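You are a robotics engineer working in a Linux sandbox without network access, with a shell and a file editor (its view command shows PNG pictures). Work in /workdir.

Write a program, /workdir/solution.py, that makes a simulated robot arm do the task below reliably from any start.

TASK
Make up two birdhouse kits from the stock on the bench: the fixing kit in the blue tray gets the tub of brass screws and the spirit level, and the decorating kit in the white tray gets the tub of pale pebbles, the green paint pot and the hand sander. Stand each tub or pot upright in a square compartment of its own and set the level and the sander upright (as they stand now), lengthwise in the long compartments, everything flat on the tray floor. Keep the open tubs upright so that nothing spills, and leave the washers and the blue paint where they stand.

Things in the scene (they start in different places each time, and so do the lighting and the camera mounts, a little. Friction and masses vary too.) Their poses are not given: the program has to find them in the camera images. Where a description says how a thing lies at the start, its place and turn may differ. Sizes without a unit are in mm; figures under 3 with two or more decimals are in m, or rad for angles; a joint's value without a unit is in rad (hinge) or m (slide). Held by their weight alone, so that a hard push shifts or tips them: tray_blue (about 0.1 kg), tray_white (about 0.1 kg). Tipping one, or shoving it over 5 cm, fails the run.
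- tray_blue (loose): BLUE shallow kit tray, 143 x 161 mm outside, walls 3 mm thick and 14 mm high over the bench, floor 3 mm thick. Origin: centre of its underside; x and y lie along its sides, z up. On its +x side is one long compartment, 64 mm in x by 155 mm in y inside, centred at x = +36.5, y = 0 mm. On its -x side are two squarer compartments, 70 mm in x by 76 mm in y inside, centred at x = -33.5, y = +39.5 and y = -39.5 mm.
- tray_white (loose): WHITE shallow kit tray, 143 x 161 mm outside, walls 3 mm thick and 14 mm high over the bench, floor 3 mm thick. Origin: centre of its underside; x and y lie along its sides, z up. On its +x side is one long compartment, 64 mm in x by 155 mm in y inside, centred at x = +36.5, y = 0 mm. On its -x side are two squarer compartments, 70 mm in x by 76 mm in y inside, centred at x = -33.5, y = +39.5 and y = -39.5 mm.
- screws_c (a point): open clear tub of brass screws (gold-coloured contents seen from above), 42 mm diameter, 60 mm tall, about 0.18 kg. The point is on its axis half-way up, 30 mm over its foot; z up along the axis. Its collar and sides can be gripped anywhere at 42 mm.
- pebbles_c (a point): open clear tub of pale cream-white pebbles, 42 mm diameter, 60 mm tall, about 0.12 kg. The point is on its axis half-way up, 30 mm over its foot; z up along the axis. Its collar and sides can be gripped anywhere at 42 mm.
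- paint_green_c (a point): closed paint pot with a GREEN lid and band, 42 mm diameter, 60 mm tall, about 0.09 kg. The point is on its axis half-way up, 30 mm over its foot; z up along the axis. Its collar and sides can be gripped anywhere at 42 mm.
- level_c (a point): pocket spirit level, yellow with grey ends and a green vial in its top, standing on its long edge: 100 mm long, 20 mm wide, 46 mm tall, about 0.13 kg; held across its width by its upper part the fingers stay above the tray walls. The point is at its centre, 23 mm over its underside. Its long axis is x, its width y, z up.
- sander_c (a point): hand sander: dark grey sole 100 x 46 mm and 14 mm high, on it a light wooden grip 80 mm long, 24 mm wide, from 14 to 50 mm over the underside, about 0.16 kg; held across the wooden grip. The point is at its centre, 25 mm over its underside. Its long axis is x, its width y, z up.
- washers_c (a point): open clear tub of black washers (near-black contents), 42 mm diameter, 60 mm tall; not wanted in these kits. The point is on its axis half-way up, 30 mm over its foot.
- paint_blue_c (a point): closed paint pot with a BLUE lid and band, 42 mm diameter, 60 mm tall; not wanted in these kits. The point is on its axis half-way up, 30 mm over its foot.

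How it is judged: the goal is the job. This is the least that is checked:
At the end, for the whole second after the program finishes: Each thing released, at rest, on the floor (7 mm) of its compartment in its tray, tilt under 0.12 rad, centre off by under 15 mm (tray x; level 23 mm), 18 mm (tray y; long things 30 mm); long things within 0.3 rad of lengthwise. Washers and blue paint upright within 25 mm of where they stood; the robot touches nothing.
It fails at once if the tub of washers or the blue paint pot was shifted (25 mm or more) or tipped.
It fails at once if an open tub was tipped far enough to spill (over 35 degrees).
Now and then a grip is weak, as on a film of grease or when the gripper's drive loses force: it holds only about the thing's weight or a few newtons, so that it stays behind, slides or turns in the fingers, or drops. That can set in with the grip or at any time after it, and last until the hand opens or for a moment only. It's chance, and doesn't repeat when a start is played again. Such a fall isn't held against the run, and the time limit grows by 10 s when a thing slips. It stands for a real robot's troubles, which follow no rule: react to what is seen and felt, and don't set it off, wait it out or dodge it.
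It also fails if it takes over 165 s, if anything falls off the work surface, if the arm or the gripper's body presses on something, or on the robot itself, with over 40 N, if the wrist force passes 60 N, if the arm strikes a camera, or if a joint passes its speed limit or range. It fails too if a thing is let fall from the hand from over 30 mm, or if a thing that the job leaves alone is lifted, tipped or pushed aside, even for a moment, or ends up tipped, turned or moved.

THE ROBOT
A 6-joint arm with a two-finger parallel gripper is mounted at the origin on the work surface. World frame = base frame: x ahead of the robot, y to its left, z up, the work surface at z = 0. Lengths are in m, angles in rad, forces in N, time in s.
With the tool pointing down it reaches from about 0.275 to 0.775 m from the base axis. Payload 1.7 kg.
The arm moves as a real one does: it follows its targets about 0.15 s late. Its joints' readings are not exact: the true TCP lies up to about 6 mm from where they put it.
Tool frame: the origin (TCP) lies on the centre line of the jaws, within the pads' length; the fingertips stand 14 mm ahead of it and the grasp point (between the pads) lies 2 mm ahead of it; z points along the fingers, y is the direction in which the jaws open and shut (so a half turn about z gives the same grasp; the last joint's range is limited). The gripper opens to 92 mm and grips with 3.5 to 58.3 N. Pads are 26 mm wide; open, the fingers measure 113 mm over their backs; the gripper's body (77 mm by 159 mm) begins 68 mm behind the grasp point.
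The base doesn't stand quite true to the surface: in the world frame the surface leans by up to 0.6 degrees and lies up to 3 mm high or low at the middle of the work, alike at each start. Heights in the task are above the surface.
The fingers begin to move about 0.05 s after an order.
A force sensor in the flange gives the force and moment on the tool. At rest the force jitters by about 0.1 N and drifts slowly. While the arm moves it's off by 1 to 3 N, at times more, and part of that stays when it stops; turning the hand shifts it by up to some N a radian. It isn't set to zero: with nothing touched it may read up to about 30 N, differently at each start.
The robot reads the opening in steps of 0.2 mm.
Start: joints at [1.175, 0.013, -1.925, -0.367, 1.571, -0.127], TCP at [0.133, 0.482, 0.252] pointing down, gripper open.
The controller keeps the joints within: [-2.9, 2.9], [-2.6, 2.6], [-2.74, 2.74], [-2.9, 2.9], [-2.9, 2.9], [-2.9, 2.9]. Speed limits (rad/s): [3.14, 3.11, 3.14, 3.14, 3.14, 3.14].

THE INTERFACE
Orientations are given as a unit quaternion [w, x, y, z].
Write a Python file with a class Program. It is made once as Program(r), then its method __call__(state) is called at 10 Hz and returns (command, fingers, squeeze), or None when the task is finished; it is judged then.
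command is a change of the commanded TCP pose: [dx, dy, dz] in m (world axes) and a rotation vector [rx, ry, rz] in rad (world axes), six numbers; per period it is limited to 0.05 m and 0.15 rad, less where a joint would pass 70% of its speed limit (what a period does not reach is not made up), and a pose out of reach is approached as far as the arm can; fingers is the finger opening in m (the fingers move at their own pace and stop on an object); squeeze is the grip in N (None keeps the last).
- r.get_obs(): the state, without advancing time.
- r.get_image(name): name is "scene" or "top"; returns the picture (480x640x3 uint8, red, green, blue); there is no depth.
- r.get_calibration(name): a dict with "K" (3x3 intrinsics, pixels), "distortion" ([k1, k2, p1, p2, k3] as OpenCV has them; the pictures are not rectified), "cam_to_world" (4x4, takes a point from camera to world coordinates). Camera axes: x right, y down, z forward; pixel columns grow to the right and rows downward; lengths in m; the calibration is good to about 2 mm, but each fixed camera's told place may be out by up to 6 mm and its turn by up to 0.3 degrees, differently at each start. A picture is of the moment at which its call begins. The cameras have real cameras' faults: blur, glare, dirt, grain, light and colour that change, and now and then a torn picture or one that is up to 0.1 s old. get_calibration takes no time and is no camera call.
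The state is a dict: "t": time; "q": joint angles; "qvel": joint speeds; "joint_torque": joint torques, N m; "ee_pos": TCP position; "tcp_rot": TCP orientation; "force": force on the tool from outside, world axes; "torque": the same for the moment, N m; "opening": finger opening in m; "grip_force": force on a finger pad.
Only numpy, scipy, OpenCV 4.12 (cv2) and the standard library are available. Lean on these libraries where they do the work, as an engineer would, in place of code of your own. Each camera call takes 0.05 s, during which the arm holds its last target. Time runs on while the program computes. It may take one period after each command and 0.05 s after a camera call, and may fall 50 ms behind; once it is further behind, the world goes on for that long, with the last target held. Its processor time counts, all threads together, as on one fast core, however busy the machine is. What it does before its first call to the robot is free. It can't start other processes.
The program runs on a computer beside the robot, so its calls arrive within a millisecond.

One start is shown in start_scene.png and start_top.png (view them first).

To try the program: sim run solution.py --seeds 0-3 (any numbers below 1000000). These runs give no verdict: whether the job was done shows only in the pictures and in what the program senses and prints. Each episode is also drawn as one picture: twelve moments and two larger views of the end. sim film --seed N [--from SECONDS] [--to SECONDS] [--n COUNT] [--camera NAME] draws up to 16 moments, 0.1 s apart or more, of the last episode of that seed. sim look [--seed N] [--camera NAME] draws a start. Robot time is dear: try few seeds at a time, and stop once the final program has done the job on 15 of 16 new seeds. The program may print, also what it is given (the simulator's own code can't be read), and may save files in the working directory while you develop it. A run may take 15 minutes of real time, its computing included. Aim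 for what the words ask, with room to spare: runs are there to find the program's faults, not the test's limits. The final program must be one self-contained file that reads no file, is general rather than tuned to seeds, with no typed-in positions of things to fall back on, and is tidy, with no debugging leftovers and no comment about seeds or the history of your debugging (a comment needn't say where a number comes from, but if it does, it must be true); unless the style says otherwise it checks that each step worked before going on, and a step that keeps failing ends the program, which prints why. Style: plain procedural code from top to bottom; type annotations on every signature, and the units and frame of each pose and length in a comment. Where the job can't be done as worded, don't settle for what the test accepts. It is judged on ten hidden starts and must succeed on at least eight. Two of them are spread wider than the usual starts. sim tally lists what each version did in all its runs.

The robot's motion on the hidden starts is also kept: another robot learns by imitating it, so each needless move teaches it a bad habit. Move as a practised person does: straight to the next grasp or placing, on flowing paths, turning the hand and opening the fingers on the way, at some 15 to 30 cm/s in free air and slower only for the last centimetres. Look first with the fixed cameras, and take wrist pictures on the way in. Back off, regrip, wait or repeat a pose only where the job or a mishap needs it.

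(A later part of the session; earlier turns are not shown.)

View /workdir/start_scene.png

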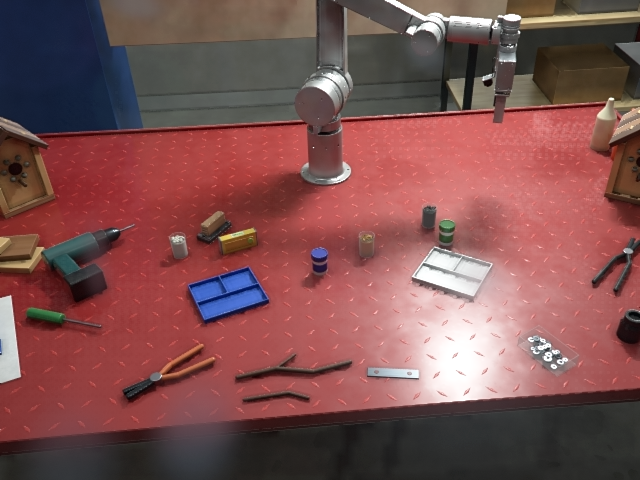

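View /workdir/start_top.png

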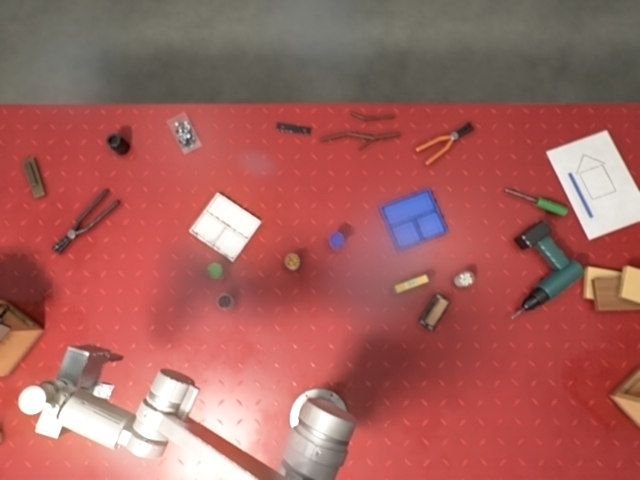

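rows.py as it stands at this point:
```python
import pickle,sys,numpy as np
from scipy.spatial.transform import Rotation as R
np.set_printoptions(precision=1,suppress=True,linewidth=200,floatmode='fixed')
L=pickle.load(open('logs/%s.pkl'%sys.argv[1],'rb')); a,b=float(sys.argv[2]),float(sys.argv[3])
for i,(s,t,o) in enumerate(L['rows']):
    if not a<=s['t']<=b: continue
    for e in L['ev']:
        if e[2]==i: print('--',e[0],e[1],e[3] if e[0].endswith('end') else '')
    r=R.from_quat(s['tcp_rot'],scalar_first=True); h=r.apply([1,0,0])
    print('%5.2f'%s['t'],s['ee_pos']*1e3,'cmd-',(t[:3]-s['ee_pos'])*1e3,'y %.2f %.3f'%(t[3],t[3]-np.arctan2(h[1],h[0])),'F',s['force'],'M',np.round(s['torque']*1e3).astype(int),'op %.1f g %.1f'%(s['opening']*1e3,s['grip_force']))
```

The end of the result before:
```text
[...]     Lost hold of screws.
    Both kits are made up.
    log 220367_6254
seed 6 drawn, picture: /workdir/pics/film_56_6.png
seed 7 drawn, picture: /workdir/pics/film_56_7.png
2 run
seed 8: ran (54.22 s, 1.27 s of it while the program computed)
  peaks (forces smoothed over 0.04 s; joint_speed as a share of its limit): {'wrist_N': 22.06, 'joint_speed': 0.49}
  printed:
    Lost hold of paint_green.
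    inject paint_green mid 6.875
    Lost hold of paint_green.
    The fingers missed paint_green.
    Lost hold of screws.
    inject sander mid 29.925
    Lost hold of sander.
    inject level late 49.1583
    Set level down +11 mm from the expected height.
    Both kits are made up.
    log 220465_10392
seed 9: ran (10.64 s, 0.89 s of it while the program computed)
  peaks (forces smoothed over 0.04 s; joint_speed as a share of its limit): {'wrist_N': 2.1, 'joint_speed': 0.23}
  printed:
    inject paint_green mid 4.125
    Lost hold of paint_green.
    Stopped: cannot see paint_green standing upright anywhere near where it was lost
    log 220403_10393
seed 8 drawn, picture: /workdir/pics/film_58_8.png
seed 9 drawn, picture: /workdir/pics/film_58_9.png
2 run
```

```bash
cd /workdir; python3 rows.py 220465_10392 2.5 5 | cut -c1-150; echo; python3 - <<'E'
import pickle
for t in('220465_10392','220350_6253','220367_6254'):
  L=pickle.load(open('/workdir/logs/%s.pkl'%t,'rb'))
  print(t,[(e[0],e[1],round(L['rows'][e[2]][0]['t'],1)) for e in L['ev'] if e[0] in('pick','place','place_end')])
E
python3 rows.py 220350_6253 5.8 14.5 | cut -c1-150
```

View /workdir/pics/film_56_6.png

View /workdir/pics/film_58_8.png

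View /workdir/pics/film_58_9.png

```text
 2.55 [387.8 250.0  97.7] cmd- [  4.7  -4.9 -43.7] y 2.10 0.022 F [ 2.8 -0.9  5.5] M [-170    1   41] op 78.0 g 0.0
 2.65 [393.2 247.2  81.6] cmd- [ -0.7  -2.0 -35.2] y 2.10 0.008 F [ 3.0 -0.2  5.1] M [-113  -19   51] op 78.0 g 0.0
 2.75 [393.3 246.2  64.5] cmd- [ -0.8  -1.1 -22.8] y 2.10 0.002 F [1.6 0.1 4.9] M [-107   12   59] op 78.0 g 0.0
 2.85 [392.4 245.8  52.4] cmd- [  0.1  -0.6 -14.1] y 2.10 0.000 F [ 2.3 -0.9  5.1] M [-110   29   57] op 78.0 g 0.0
 2.95 [392.6 245.8  46.3] cmd- [-0.0 -0.7 -7.9] y 2.10 -0.001 F [ 3.0 -0.4  5.4] M [-117   17   46] op 78.0 g 0.0
 3.05 [392.5 245.8  42.1] cmd- [-0.0 -0.7 -3.8] y 2.10 -0.001 F [ 2.0 -0.6  5.8] M [-111   22   64] op 78.0 g 0.0
 3.15 [392.3 245.4  39.7] cmd- [ 0.3 -0.3 -1.4] y 2.10 -0.000 F [ 2.7 -0.1  5.8] M [-111   23   39] op 72.3 g 0.0
 3.25 [392.4 245.3  39.4] cmd- [ 0.1 -0.2 -1.1] y 2.10 -0.000 F [ 2.8 -0.1  6.0] M [-107   31   58] op 49.0 g 0.0
-- pick_end paint_green True
-- place paint_green 
 3.35 [392.5 245.4  39.5] cmd- [ 0.0 -0.2  4.7] y 2.10 -0.000 F [ 2.3 -0.3  7.5] M [-152  147   37] op 41.7 g 15.0
 3.45 [392.6 245.4  39.4] cmd- [-0.0 -0.3 18.1] y 2.10 -0.000 F [ 1.8 -0.5  9.3] M [-168  224   53] op 41.7 g 15.0
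 3.55 [391.3 244.7  39.9] cmd- [ 1.2  0.4 38.8] y 2.10 0.000 F [2.9 0.1 4.5] M [-91 -26  46] op 41.9 g 2.3
 3.65 [390.6 244.4  48.7] cmd- [ 1.9  0.7 52.0] y 2.10 0.000 F [ 3.4 -0.3  5.3] M [-74 -39  56] op 41.9 g 2.1
 3.75 [390.4 244.3  65.6] cmd- [ 3.3 -3.1 49.5] y 2.10 0.000 F [ 3.1 -1.0  5.1] M [-109   40   33] op 41.9 g 2.1
-- place_end paint_green False
 3.85 [391.5 244.6  87.6] cmd- [ 2.2 -3.4  5.0] y 2.10 -0.000 F [ 4.2 -0.9  4.8] M [-84  12  56] op 17.0 g 0.0
 3.95 [394.2 243.6 107.0] cmd- [-0.4 -2.4 -9.4] y 2.10 -0.001 F [ 3.6 -0.4  6.8] M [-123   37   54] op 2.1 g 0.0
 4.05 [397.4 243.5 107.4] cmd- [-3.7 -2.3  1.3] y 2.10 0.000 F [3.1 0.9 7.8] M [-82 -34  40] op 0.5 g 0.0
 4.15 [393.3 241.2  96.0] cmd- [ 0.5  0.1 30.2] y 2.10 0.000 F [ 2.4 -0.5  4.3] M [-97  22  34] op 0.5 g 0.0
 4.25 [390.3 239.8  97.7] cmd- [ 3.5  1.4 45.9] y 2.10 0.000 F [ 2.9 -0.4  4.1] M [-100   29   46] op 0.5 g 0.0
 4.35 [390.4 239.9 111.8] cmd- [ 3.4  1.4 43.0] y 2.10 0.000 F [2.2 0.3 4.7] M [-99  39  62] op 0.5 g 0.0
 4.45 [392.0 240.5 130.5] cmd- [ 1.8  0.7 29.5] y 2.10 0.000 F [ 3.5 -0.6  6.0] M [-91   9  67] op 0.5 g 0.0
-- pick paint_green 
 4.55 [393.0 241.0 146.0] cmd- [0.3 0.3 8.2] y 2.10 0.000 F [2.3 0.2 6.3] M [-101   18   43] op 0.5 g 0.0
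 4.88 [393.0 241.0 157.8] cmd- [ -0.5   0.5 -17.1] y 2.10 0.000 F [2.6 0.0 5.3] M [-98  29  57] op 6.3 g 0.0
 4.97 [394.7 241.7 158.5] cmd- [ -3.4   0.1 -39.1] y 2.10 0.000 F [ 2.2 -0.3  6.4] M [-95  24  43] op 29.4 g 0.0

220465_10392 [('pick', 'paint_green', 0.0), ('place', 'paint_green', 3.4), ('place_end', 'paint_green', 3.9), ('pick', 'paint_green', 4.5), ('place', 'paint_green', 6.1), ('place_end', 'paint_green', 7.3), ('pick', 'paint_green', 8.7), ('pick', 'paint_green', 12.6), ('place', 'paint_green', 14.8), ('place_end', 'paint_green', 17.9), ('pick', 'screws', 17.9), ('place', 'screws', 20.1), ('place_end', 'screws', 20.6), ('pick', 'screws', 21.3), ('place', 'screws', 22.8), ('place_end', 'screws', 26.5), ('pick', 'sander', 26.5), ('place', 'sander', 29.1), ('place_end', 'sander', 30.3), ('pick', 'sander', 30.7), ('place', 'sander', 32.8), ('place_end', 'sander', 35.8), ('pick', 'pebbles', 35.8), ('place', 'pebbles', 39.1), ('place_end', 'pebbles', 42.9), ('pick', 'level', 42.9), ('place', 'level', 47.1), ('place_end', 'level', 49.8)]
220350_6253 [('pick', 'pebbles', 0.0), ('place', 'pebbles', 3.4), ('place_end', 'pebbles', 7.0), ('pick', 'pebbles', 9.0), ('pick', 'pebbles', 14.9), ('pick', 'pebbles', 20.9)]
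220367_6254 [('pick', 'paint_green', 0.0), ('place', 'paint_green', 3.5), ('place_end', 'paint_green', 5.6), ('pick', 'pebbles', 5.6), ('place', 'pebbles', 8.1), ('place_end', 'pebbles', 10.2), ('pick', 'pebbles', 12.1), ('place', 'pebbles', 15.0), ('place_end', 'pebbles', 16.8), ('pick', 'level', 16.8), ('place', 'level', 20.2), ('place_end', 'level', 20.9), ('pick', 'level', 21.6), ('place', 'level', 23.5), ('place_end', 'level', 26.4), ('pick', 'sander', 26.4), ('place', 'sander', 29.1), ('place_end', 'sander', 33.4), ('pick', 'screws', 33.4), ('place', 'screws', 37.6), ('place_end', 'screws', 38.3), ('pick', 'screws', 39.0), ('place', 'screws', 40.6), ('place_end', 'screws', 43.9)]
 5.88 [ 620.7 -116.4  132.5] cmd- [ 16.0 -55.2 -17.6] y 1.30 -0.002 F [-3.2  9.4 -0.1] M [242  79  95] op 41.7 g 15.0
 5.97 [ 628.7 -141.1  129.7] cmd- [  9.2 -34.5 -29.2] y 1.30 -0.001 F [-3.5  9.6  0.4] M [196  70  94] op 41.7 g 15.0
 6.08 [ 635.2 -161.4  122.9] cmd- [  2.7 -14.2 -43.4] y 1.30 -0.000 F [-3.9  7.9  2.0] M [101  44  82] op 41.7 g 15.0
 6.17 [ 637.9 -171.8  110.2] cmd- [  0.0  -3.8 -47.8] y 1.30 0.001 F [-3.7  8.1  0.0] M [150  73  87] op 41.7 g 15.0
 6.28 [ 639.5 -174.8   93.6] cmd- [ -1.6  -0.8 -40.5] y 1.30 -0.000 F [-3.5  8.7  1.1] M [209  80  82] op 41.7 g 15.0
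 6.38 [ 639.7 -175.0   75.4] cmd- [ -1.8  -0.6 -27.8] y 1.30 -0.001 F [-3.8  9.3 -0.4] M [226  75  76] op 41.7 g 15.0
 6.47 [ 639.0 -174.8   61.2] cmd- [ -1.1  -0.8 -17.7] y 1.30 -0.001 F [-3.7  9.3  0.3] M [236  96  88] op 43.2 g 0.0
 6.58 [ 639.2 -174.9   53.4] cmd- [ -1.3  -0.7 -13.1] y 1.30 -0.001 F [-3.4  8.8  0.8] M [225  64  88] op 43.9 g 0.0
 6.67 [ 639.6 -175.5   49.2] cmd- [-1.7 -0.1  0.0] y 1.30 -0.001 F [-8.5 11.2 23.8] M [ 847 1314   92] op 41.7 g 15.0
 6.78 [ 641.2 -176.1   49.0] cmd- [-3.3  0.5  0.2] y 1.30 -0.001 F [-7.5 10.9 21.3] M [ 718 1134  122] op 41.7 g 15.1
 6.88 [ 639.7 -175.6   47.8] cmd- [-1.8 -0.0  1.4] y 1.30 -0.001 F [-3.1  8.6  1.9] M [223  73  90] op 47.5 g 0.0
-- place_end pebbles False
 6.97 [ 638.2 -175.0   47.4] cmd- [-0.3 -0.5  5.0] y 1.30 -0.001 F [-3.7  9.0  1.3] M [231  90  94] op 56.8 g 0.0
 7.08 [ 638.2 -175.3   48.7] cmd- [-0.3 -0.3  9.7] y 1.30 -0.000 F [-3.9  9.0  1.0] M [236  86  82] op 57.9 g 0.0
 7.17 [ 637.9 -175.3   50.7] cmd- [ 0.0 -0.3 21.7] y 1.30 0.000 F [-3.6  8.5  1.1] M [227 101  87] op 57.9 g 0.0
 7.28 [ 637.6 -175.2   55.5] cmd- [-0.9 -0.6 34.0] y 1.30 0.000 F [-3.3  8.7  0.5] M [225  87  81] op 58.1 g 0.0
 7.38 [ 636.9 -175.0   65.3] cmd- [-13.9  -4.2  37.2] y 1.30 -0.000 F [-3.3  9.2  0.4] M [241  94  70] op 58.1 g 0.0
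 7.47 [ 636.2 -175.4   81.3] cmd- [-37.1  -9.6  30.4] y 1.30 -0.001 F [-2.0  8.4  0.3] M [254  57  94] op 58.1 g 0.0
 7.58 [ 629.8 -178.3   98.3] cmd- [-56.3 -12.9  19.2] y 1.30 -0.002 F [-2.7  8.0  1.2] M [249   1  81] op 58.1 g 0.0
 7.67 [ 610.5 -182.6  108.6] cmd- [-62.9 -14.9  13.1] y 1.30 -0.002 F [-2.1  9.2  0.8] M [263  56 105] op 58.1 g 0.0
 7.78 [ 585.6 -188.3  115.6] cmd- [-64.0 -15.6   9.7] y 1.30 -0.001 F [-3.0  9.0  1.7] M [236  68  99] op 58.1 g 0.0
 7.88 [ 559.8 -194.5  120.7] cmd- [-64.2 -15.6   8.2] y 1.30 -0.001 F [-3.1  9.1  2.1] M [240  79  94] op 58.1 g 0.0
 7.97 [ 533.8 -200.8  124.6] cmd- [-64.2 -15.7   8.0] y 1.30 -0.001 F [-3.5  8.2  0.9] M [232  84 106] op 58.1 g 0.0
 8.07 [ 507.7 -207.1  128.1] cmd- [-64.1 -15.7   8.1] y 1.30 -0.001 F [-3.4  7.6  0.6] M [235  73  99] op 58.1 g 0.0
 8.18 [ 481.7 -213.4  131.6] cmd- [-64.0 -15.7   8.2] y 1.30 -0.001 F [-2.7  8.7  1.6] M [238  75 103] op 58.1 g 0.0
 8.28 [ 455.6 -219.7  135.3] cmd- [-64.0 -15.7   8.2] y 1.30 -0.001 F [-2.9  9.3  0.7] M [228  77  87] op 58.1 g 0.0
 8.38 [ 429.6 -226.0  138.9] cmd- [-64.0 -15.7   8.2] y 1.30 -0.001 F [-4.3  8.6  1.2] M [246  86  93] op 58.1 g 0.0
 8.47 [ 403.9 -232.5  142.8] cmd- [-64.3 -15.5   7.9] y 1.30 -0.001 F [-3.7 10.2  1.3] M [250  69  99] op 58.1 g 0.0
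 8.57 [ 378.4 -239.2  147.1] cmd- [-64.6 -15.1   7.3] y 1.30 -0.001 F [-3.6  9.3  1.1] M [231  93  92] op 58.1 g 0.0
 8.68 [ 352.3 -245.5  150.6] cmd- [-59.7 -14.0   6.7] y 1.30 -0.001 F [-2.6  8.4  1.1] M [247  88  95] op 58.1 g 0.0
 8.78 [ 326.6 -251.7  154.2] cmd- [-47.4 -11.0   4.9] y 1.30 -0.001 F [-3.2  8.6  2.4] M [228  97  96] op 58.1 g 0.0
 8.88 [ 303.7 -257.1  157.7] cmd- [-30.6  -7.0   2.3] y 1.30 0.000 F [-4.0  8.8  1.3] M [228 101  89] op 58.1 g 0.0
-- pick pebbles 
 8.97 [ 287.1 -261.2  160.4] cmd- [-8.2 -1.6 -1.1] y 1.30 0.001 F [-3.9  9.1  1.0] M [236 133 110] op 58.1 g 0.0
 9.43 [ 273.8 -264.0  161.0] cmd- [18.3  4.3 -3.3] y 1.30 -0.001 F [-3.5  8.5  1.2] M [225  78 104] op 63.9 g 0.0
 9.53 [ 275.2 -262.7  159.5] cmd- [37.7  8.1 -4.2] y 1.30 0.004 F [-4.6  8.7  1.8] M [209 159  86] op 76.1 g 0.0
 9.63 [ 285.3 -260.7  158.6] cmd- [53.3 12.1 -6.3] y 1.30 0.005 F [-4.2  8.6  1.0] M [208 127  78] op 77.7 g 0.0
 9.73 [ 302.8 -257.1  156.9] cmd- [61.6 14.7 -7.8] y 1.30 0.004 F [-5.5  8.8  1.0] M [212 134  71] op 78.0 g 0.0
 9.83 [ 325.5 -251.8  154.1] cmd- [64.6 15.5 -8.0] y 1.30 0.003 F [-4.3  8.8  1.5] M [244  99  92] op 78.0 g 0.0
 9.93 [ 350.7 -245.8  150.8] cmd- [65.2 15.7 -7.8] y 1.30 0.002 F [-4.5  9.1  1.8] M [218 104  66] op 78.0 g 0.0
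10.03 [ 376.4 -239.7  147.5] cmd- [65.3 15.8 -7.5] y 1.30 0.002 F [-3.3  8.6  1.2] M [231 100  67] op 78.0 g 0.0
10.13 [ 402.1 -233.6  144.4] cmd- [65.3 15.8 -7.5] y 1.30 0.001 F [-3.2  9.1  2.1] M [235  84  59] op 78.0 g 0.0
10.23 [ 428.0 -227.6  141.4] cmd- [65.3 15.9 -7.6] y 1.30 0.001 F [-3.7  8.3  1.6] M [231  82  78] op 78.0 g 0.0
10.33 [ 454.5 -222.0  139.1] cmd- [64.5 16.5 -8.3] y 1.30 0.001 F [-3.9  8.5  0.7] M [204  83  77] op 78.0 g 0.0
10.43 [ 480.4 -215.9  136.1] cmd- [64.5 16.5 -8.4] y 1.30 0.001 F [-4.2  8.9 -0.0] M [243  96  92] op 78.0 g 0.0
10.53 [ 506.2 -209.8  133.0] cmd- [64.4 16.6 -8.3] y 1.30 0.001 F [-3.0 10.1  0.3] M [211  99  72] op 78.0 g 0.0
10.63 [ 532.0 -203.7  129.9] cmd- [64.4 16.6 -8.3] y 1.30 0.001 F [-3.9  7.6  1.1] M [223  89  63] op 78.0 g 0.0
10.73 [ 557.8 -197.6  126.8] cmd- [64.3 16.7 -8.3] y 1.30 0.001 F [-3.6  8.3 -0.3] M [242  84  87] op 78.0 g 0.0
10.83 [ 583.7 -191.5  123.8] cmd- [64.2 16.7 -9.0] y 1.30 0.001 F [-3.8  7.9  1.0] M [210 101  64] op 78.0 g 0.0
10.93 [ 609.5 -185.4  120.7] cmd- [ 63.7  16.7 -11.6] y 1.30 0.001 F [-5.3  8.8  1.7] M [231 106  68] op 78.0 g 0.0
11.03 [ 635.4 -179.4  117.3] cmd- [ 60.4  16.0 -17.3] y 1.30 0.001 F [-5.2  9.2  2.6] M [225  92  74] op 78.0 g 0.0
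11.13 [ 661.1 -173.5  112.7] cmd- [ 46.3  12.8 -25.5] y 1.30 0.001 F [-3.6  8.4  2.2] M [226  87  65] op 78.0 g 0.0
11.23 [ 684.9 -168.0  105.6] cmd- [ 23.1   7.5 -36.6] y 1.30 0.001 F [-3.2  8.8  1.6] M [241  28  76] op 78.0 g 0.0
11.33 [ 701.5 -164.0   94.2] cmd- [  6.5   3.5 -41.2] y 1.30 -0.000 F [-2.4  9.4  2.2] M [221 -14  90] op 78.0 g 0.0
11.43 [ 706.6 -162.0   77.1] cmd- [  1.4   1.5 -32.3] y 1.30 -0.000 F [-3.1  9.4  1.7] M [239  36  92] op 78.0 g 0.0
11.53 [ 712.4 -162.2   69.4] cmd- [ -4.4   1.7 -29.5] y 1.30 -0.000 F [-2.5  9.0  5.6] M [194  19  93] op 78.0 g 0.0
11.63 [ 708.2 -160.8   50.6] cmd- [ -0.2   0.3 -14.2] y 1.30 -0.000 F [-3.3  8.5  0.7] M [235  78  83] op 78.0 g 0.0
11.73 [ 707.2 -160.5   41.3] cmd- [ 0.8  0.0 -5.0] y 1.30 0.000 F [-3.1  9.6  0.9] M [272  43  81] op 78.0 g 0.2
11.83 [ 707.6 -160.7   38.3] cmd- [ 0.4  0.2 -1.9] y 1.30 0.000 F [-3.2  8.7  1.2] M [218  73  66] op 78.0 g 0.0
11.93 [ 707.8 -160.7   37.2] cmd- [ 0.2  0.2 -0.8] y 1.30 0.000 F [-3.6  8.7  1.3] M [217  69  78] op 72.3 g 0.0
12.03 [ 707.9 -160.8   37.3] cmd- [ 0.1  0.3 -0.9] y 1.30 0.001 F [-3.9  9.2  1.3] M [217  87  75] op 49.0 g 0.0
12.13 [ 708.0 -160.8   37.3] cmd- [ 0.0  0.3 -1.0] y 1.30 0.001 F [-3.6  8.9  1.3] M [234  91  87] op 22.8 g 0.0
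12.23 [ 708.0 -160.8   37.3] cmd- [-0.0  0.3 -1.0] y 1.30 0.001 F [-3.8  9.0  1.4] M [231  95  56] op 3.5 g 0.0
12.33 [ 708.0 -160.6   37.0] cmd- [ 0.0  0.1 -0.6] y 1.30 0.000 F [-3.7  9.0  1.4] M [217  84  68] op 6.9 g 0.0
12.43 [ 707.9 -160.3   36.7] cmd- [ 0.1 -0.2 -0.4] y 1.30 0.000 F [-3.7  8.8  1.6] M [244  83  77] op 30.2 g 0.0
12.53 [ 707.9 -160.2   36.7] cmd- [ 0.1 -0.3 -0.3] y 1.30 -0.000 F [-3.7  8.6  1.8] M [206  80  73] op 56.4 g 0.0
-- pick_end pebbles False
12.63 [ 707.9 -160.2   36.7] cmd- [ 0.1 -0.3  5.0] y 1.30 -0.000 F [-3.6  8.7  1.8] M [195  73  64] op 74.9 g 0.0
12.73 [ 707.9 -160.2   36.7] cmd- [ 0.1 -0.3 10.8] y 1.30 -0.000 F [-3.7  8.7  1.7] M [213  62  79] op 77.5 g 0.0
12.83 [ 707.6 -160.1   37.0] cmd- [ 0.4 -0.4 24.1] y 1.30 -0.000 F [-4.0  9.0  0.8] M [230  72  73] op 77.9 g 0.0
12.93 [ 707.2 -160.0   41.8] cmd- [ 0.8 -0.5 39.0] y 1.30 -0.000 F [-3.4  9.1  0.7] M [220  83  80] op 78.0 g 0.0
13.03 [ 707.3 -160.0   53.4] cmd- [-4.8 -1.6 42.2] y 1.30 -0.000 F [-3.6  8.4 -0.8] M [240  80  80] op 78.0 g 0.0
13.13 [ 707.0 -159.9   70.4] cmd- [-23.0  -5.7  35.8] y 1.30 -0.000 F [-2.1  9.8  0.3] M [241 109  87] op 78.0 g 0.0
13.23 [ 706.4 -159.8   90.4] cmd- [-47.3 -11.2  22.9] y 1.30 -0.001 F [-1.8  8.9  1.3] M [235  16 104] op 78.0 g 0.0
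13.33 [ 694.5 -160.4  103.1] cmd- [-60.9 -16.1  14.7] y 1.30 -0.005 F [-2.2  7.9  0.7] M [253  14  91] op 78.0 g 0.0
13.43 [ 672.6 -164.5  110.8] cmd- [-64.8 -17.5  10.3] y 1.30 -0.005 F [-4.3  9.0  0.8] M [238  65  81] op 78.0 g 0.0
13.53 [ 647.4 -170.0  116.7] cmd- [-65.4 -17.5   7.5] y 1.30 -0.005 F [-3.8 10.1 -0.0] M [230  59  83] op 78.0 g 0.0
13.63 [ 621.8 -175.8  120.9] cmd- [-65.5 -17.3   6.4] y 1.30 -0.004 F [-2.4 10.2  0.7] M [232  83  89] op 78.0 g 0.0
13.73 [ 596.0 -181.5  124.0] cmd- [-65.5 -17.2   6.4] y 1.30 -0.004 F [-2.9  8.8  0.7] M [240  79  94] op 78.0 g 0.0
13.83 [ 570.2 -187.2  127.0] cmd- [-65.4 -17.0   6.5] y 1.30 -0.004 F [-2.6  8.3  2.1] M [242  89  96] op 78.0 g 0.0
13.93 [ 544.5 -192.9  130.1] cmd- [-65.4 -16.8   6.5] y 1.30 -0.004 F [-3.4  8.8  0.1] M [246  87  90] op 78.0 g 0.0
14.03 [ 518.7 -198.6  133.2] cmd- [-65.4 -16.6   6.5] y 1.30 -0.004 F [-3.1  8.1  1.0] M [224  84  71] op 78.0 g 0.0
14.13 [ 492.9 -204.3  136.3] cmd- [-65.4 -16.5   6.5] y 1.30 -0.004 F [-4.1  9.0  2.0] M [255  92  95] op 78.0 g 0.0
14.23 [ 467.2 -210.0  139.5] cmd- [-65.4 -16.3   6.5] y 1.30 -0.004 F [-3.5  8.7  1.3] M [224  75  88] op 78.0 g 0.0
14.33 [ 441.4 -215.7  142.6] cmd- [-65.4 -16.1   6.5] y 1.30 -0.005 F [-4.0  9.4  1.2] M [227  78 111] op 78.0 g 0.0
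14.43 [ 415.7 -221.5  145.7] cmd- [-65.5 -15.9   6.4] y 1.30 -0.005 F [-3.5 10.1  0.5] M [242  82 109] op 78.0 g 0.0
```

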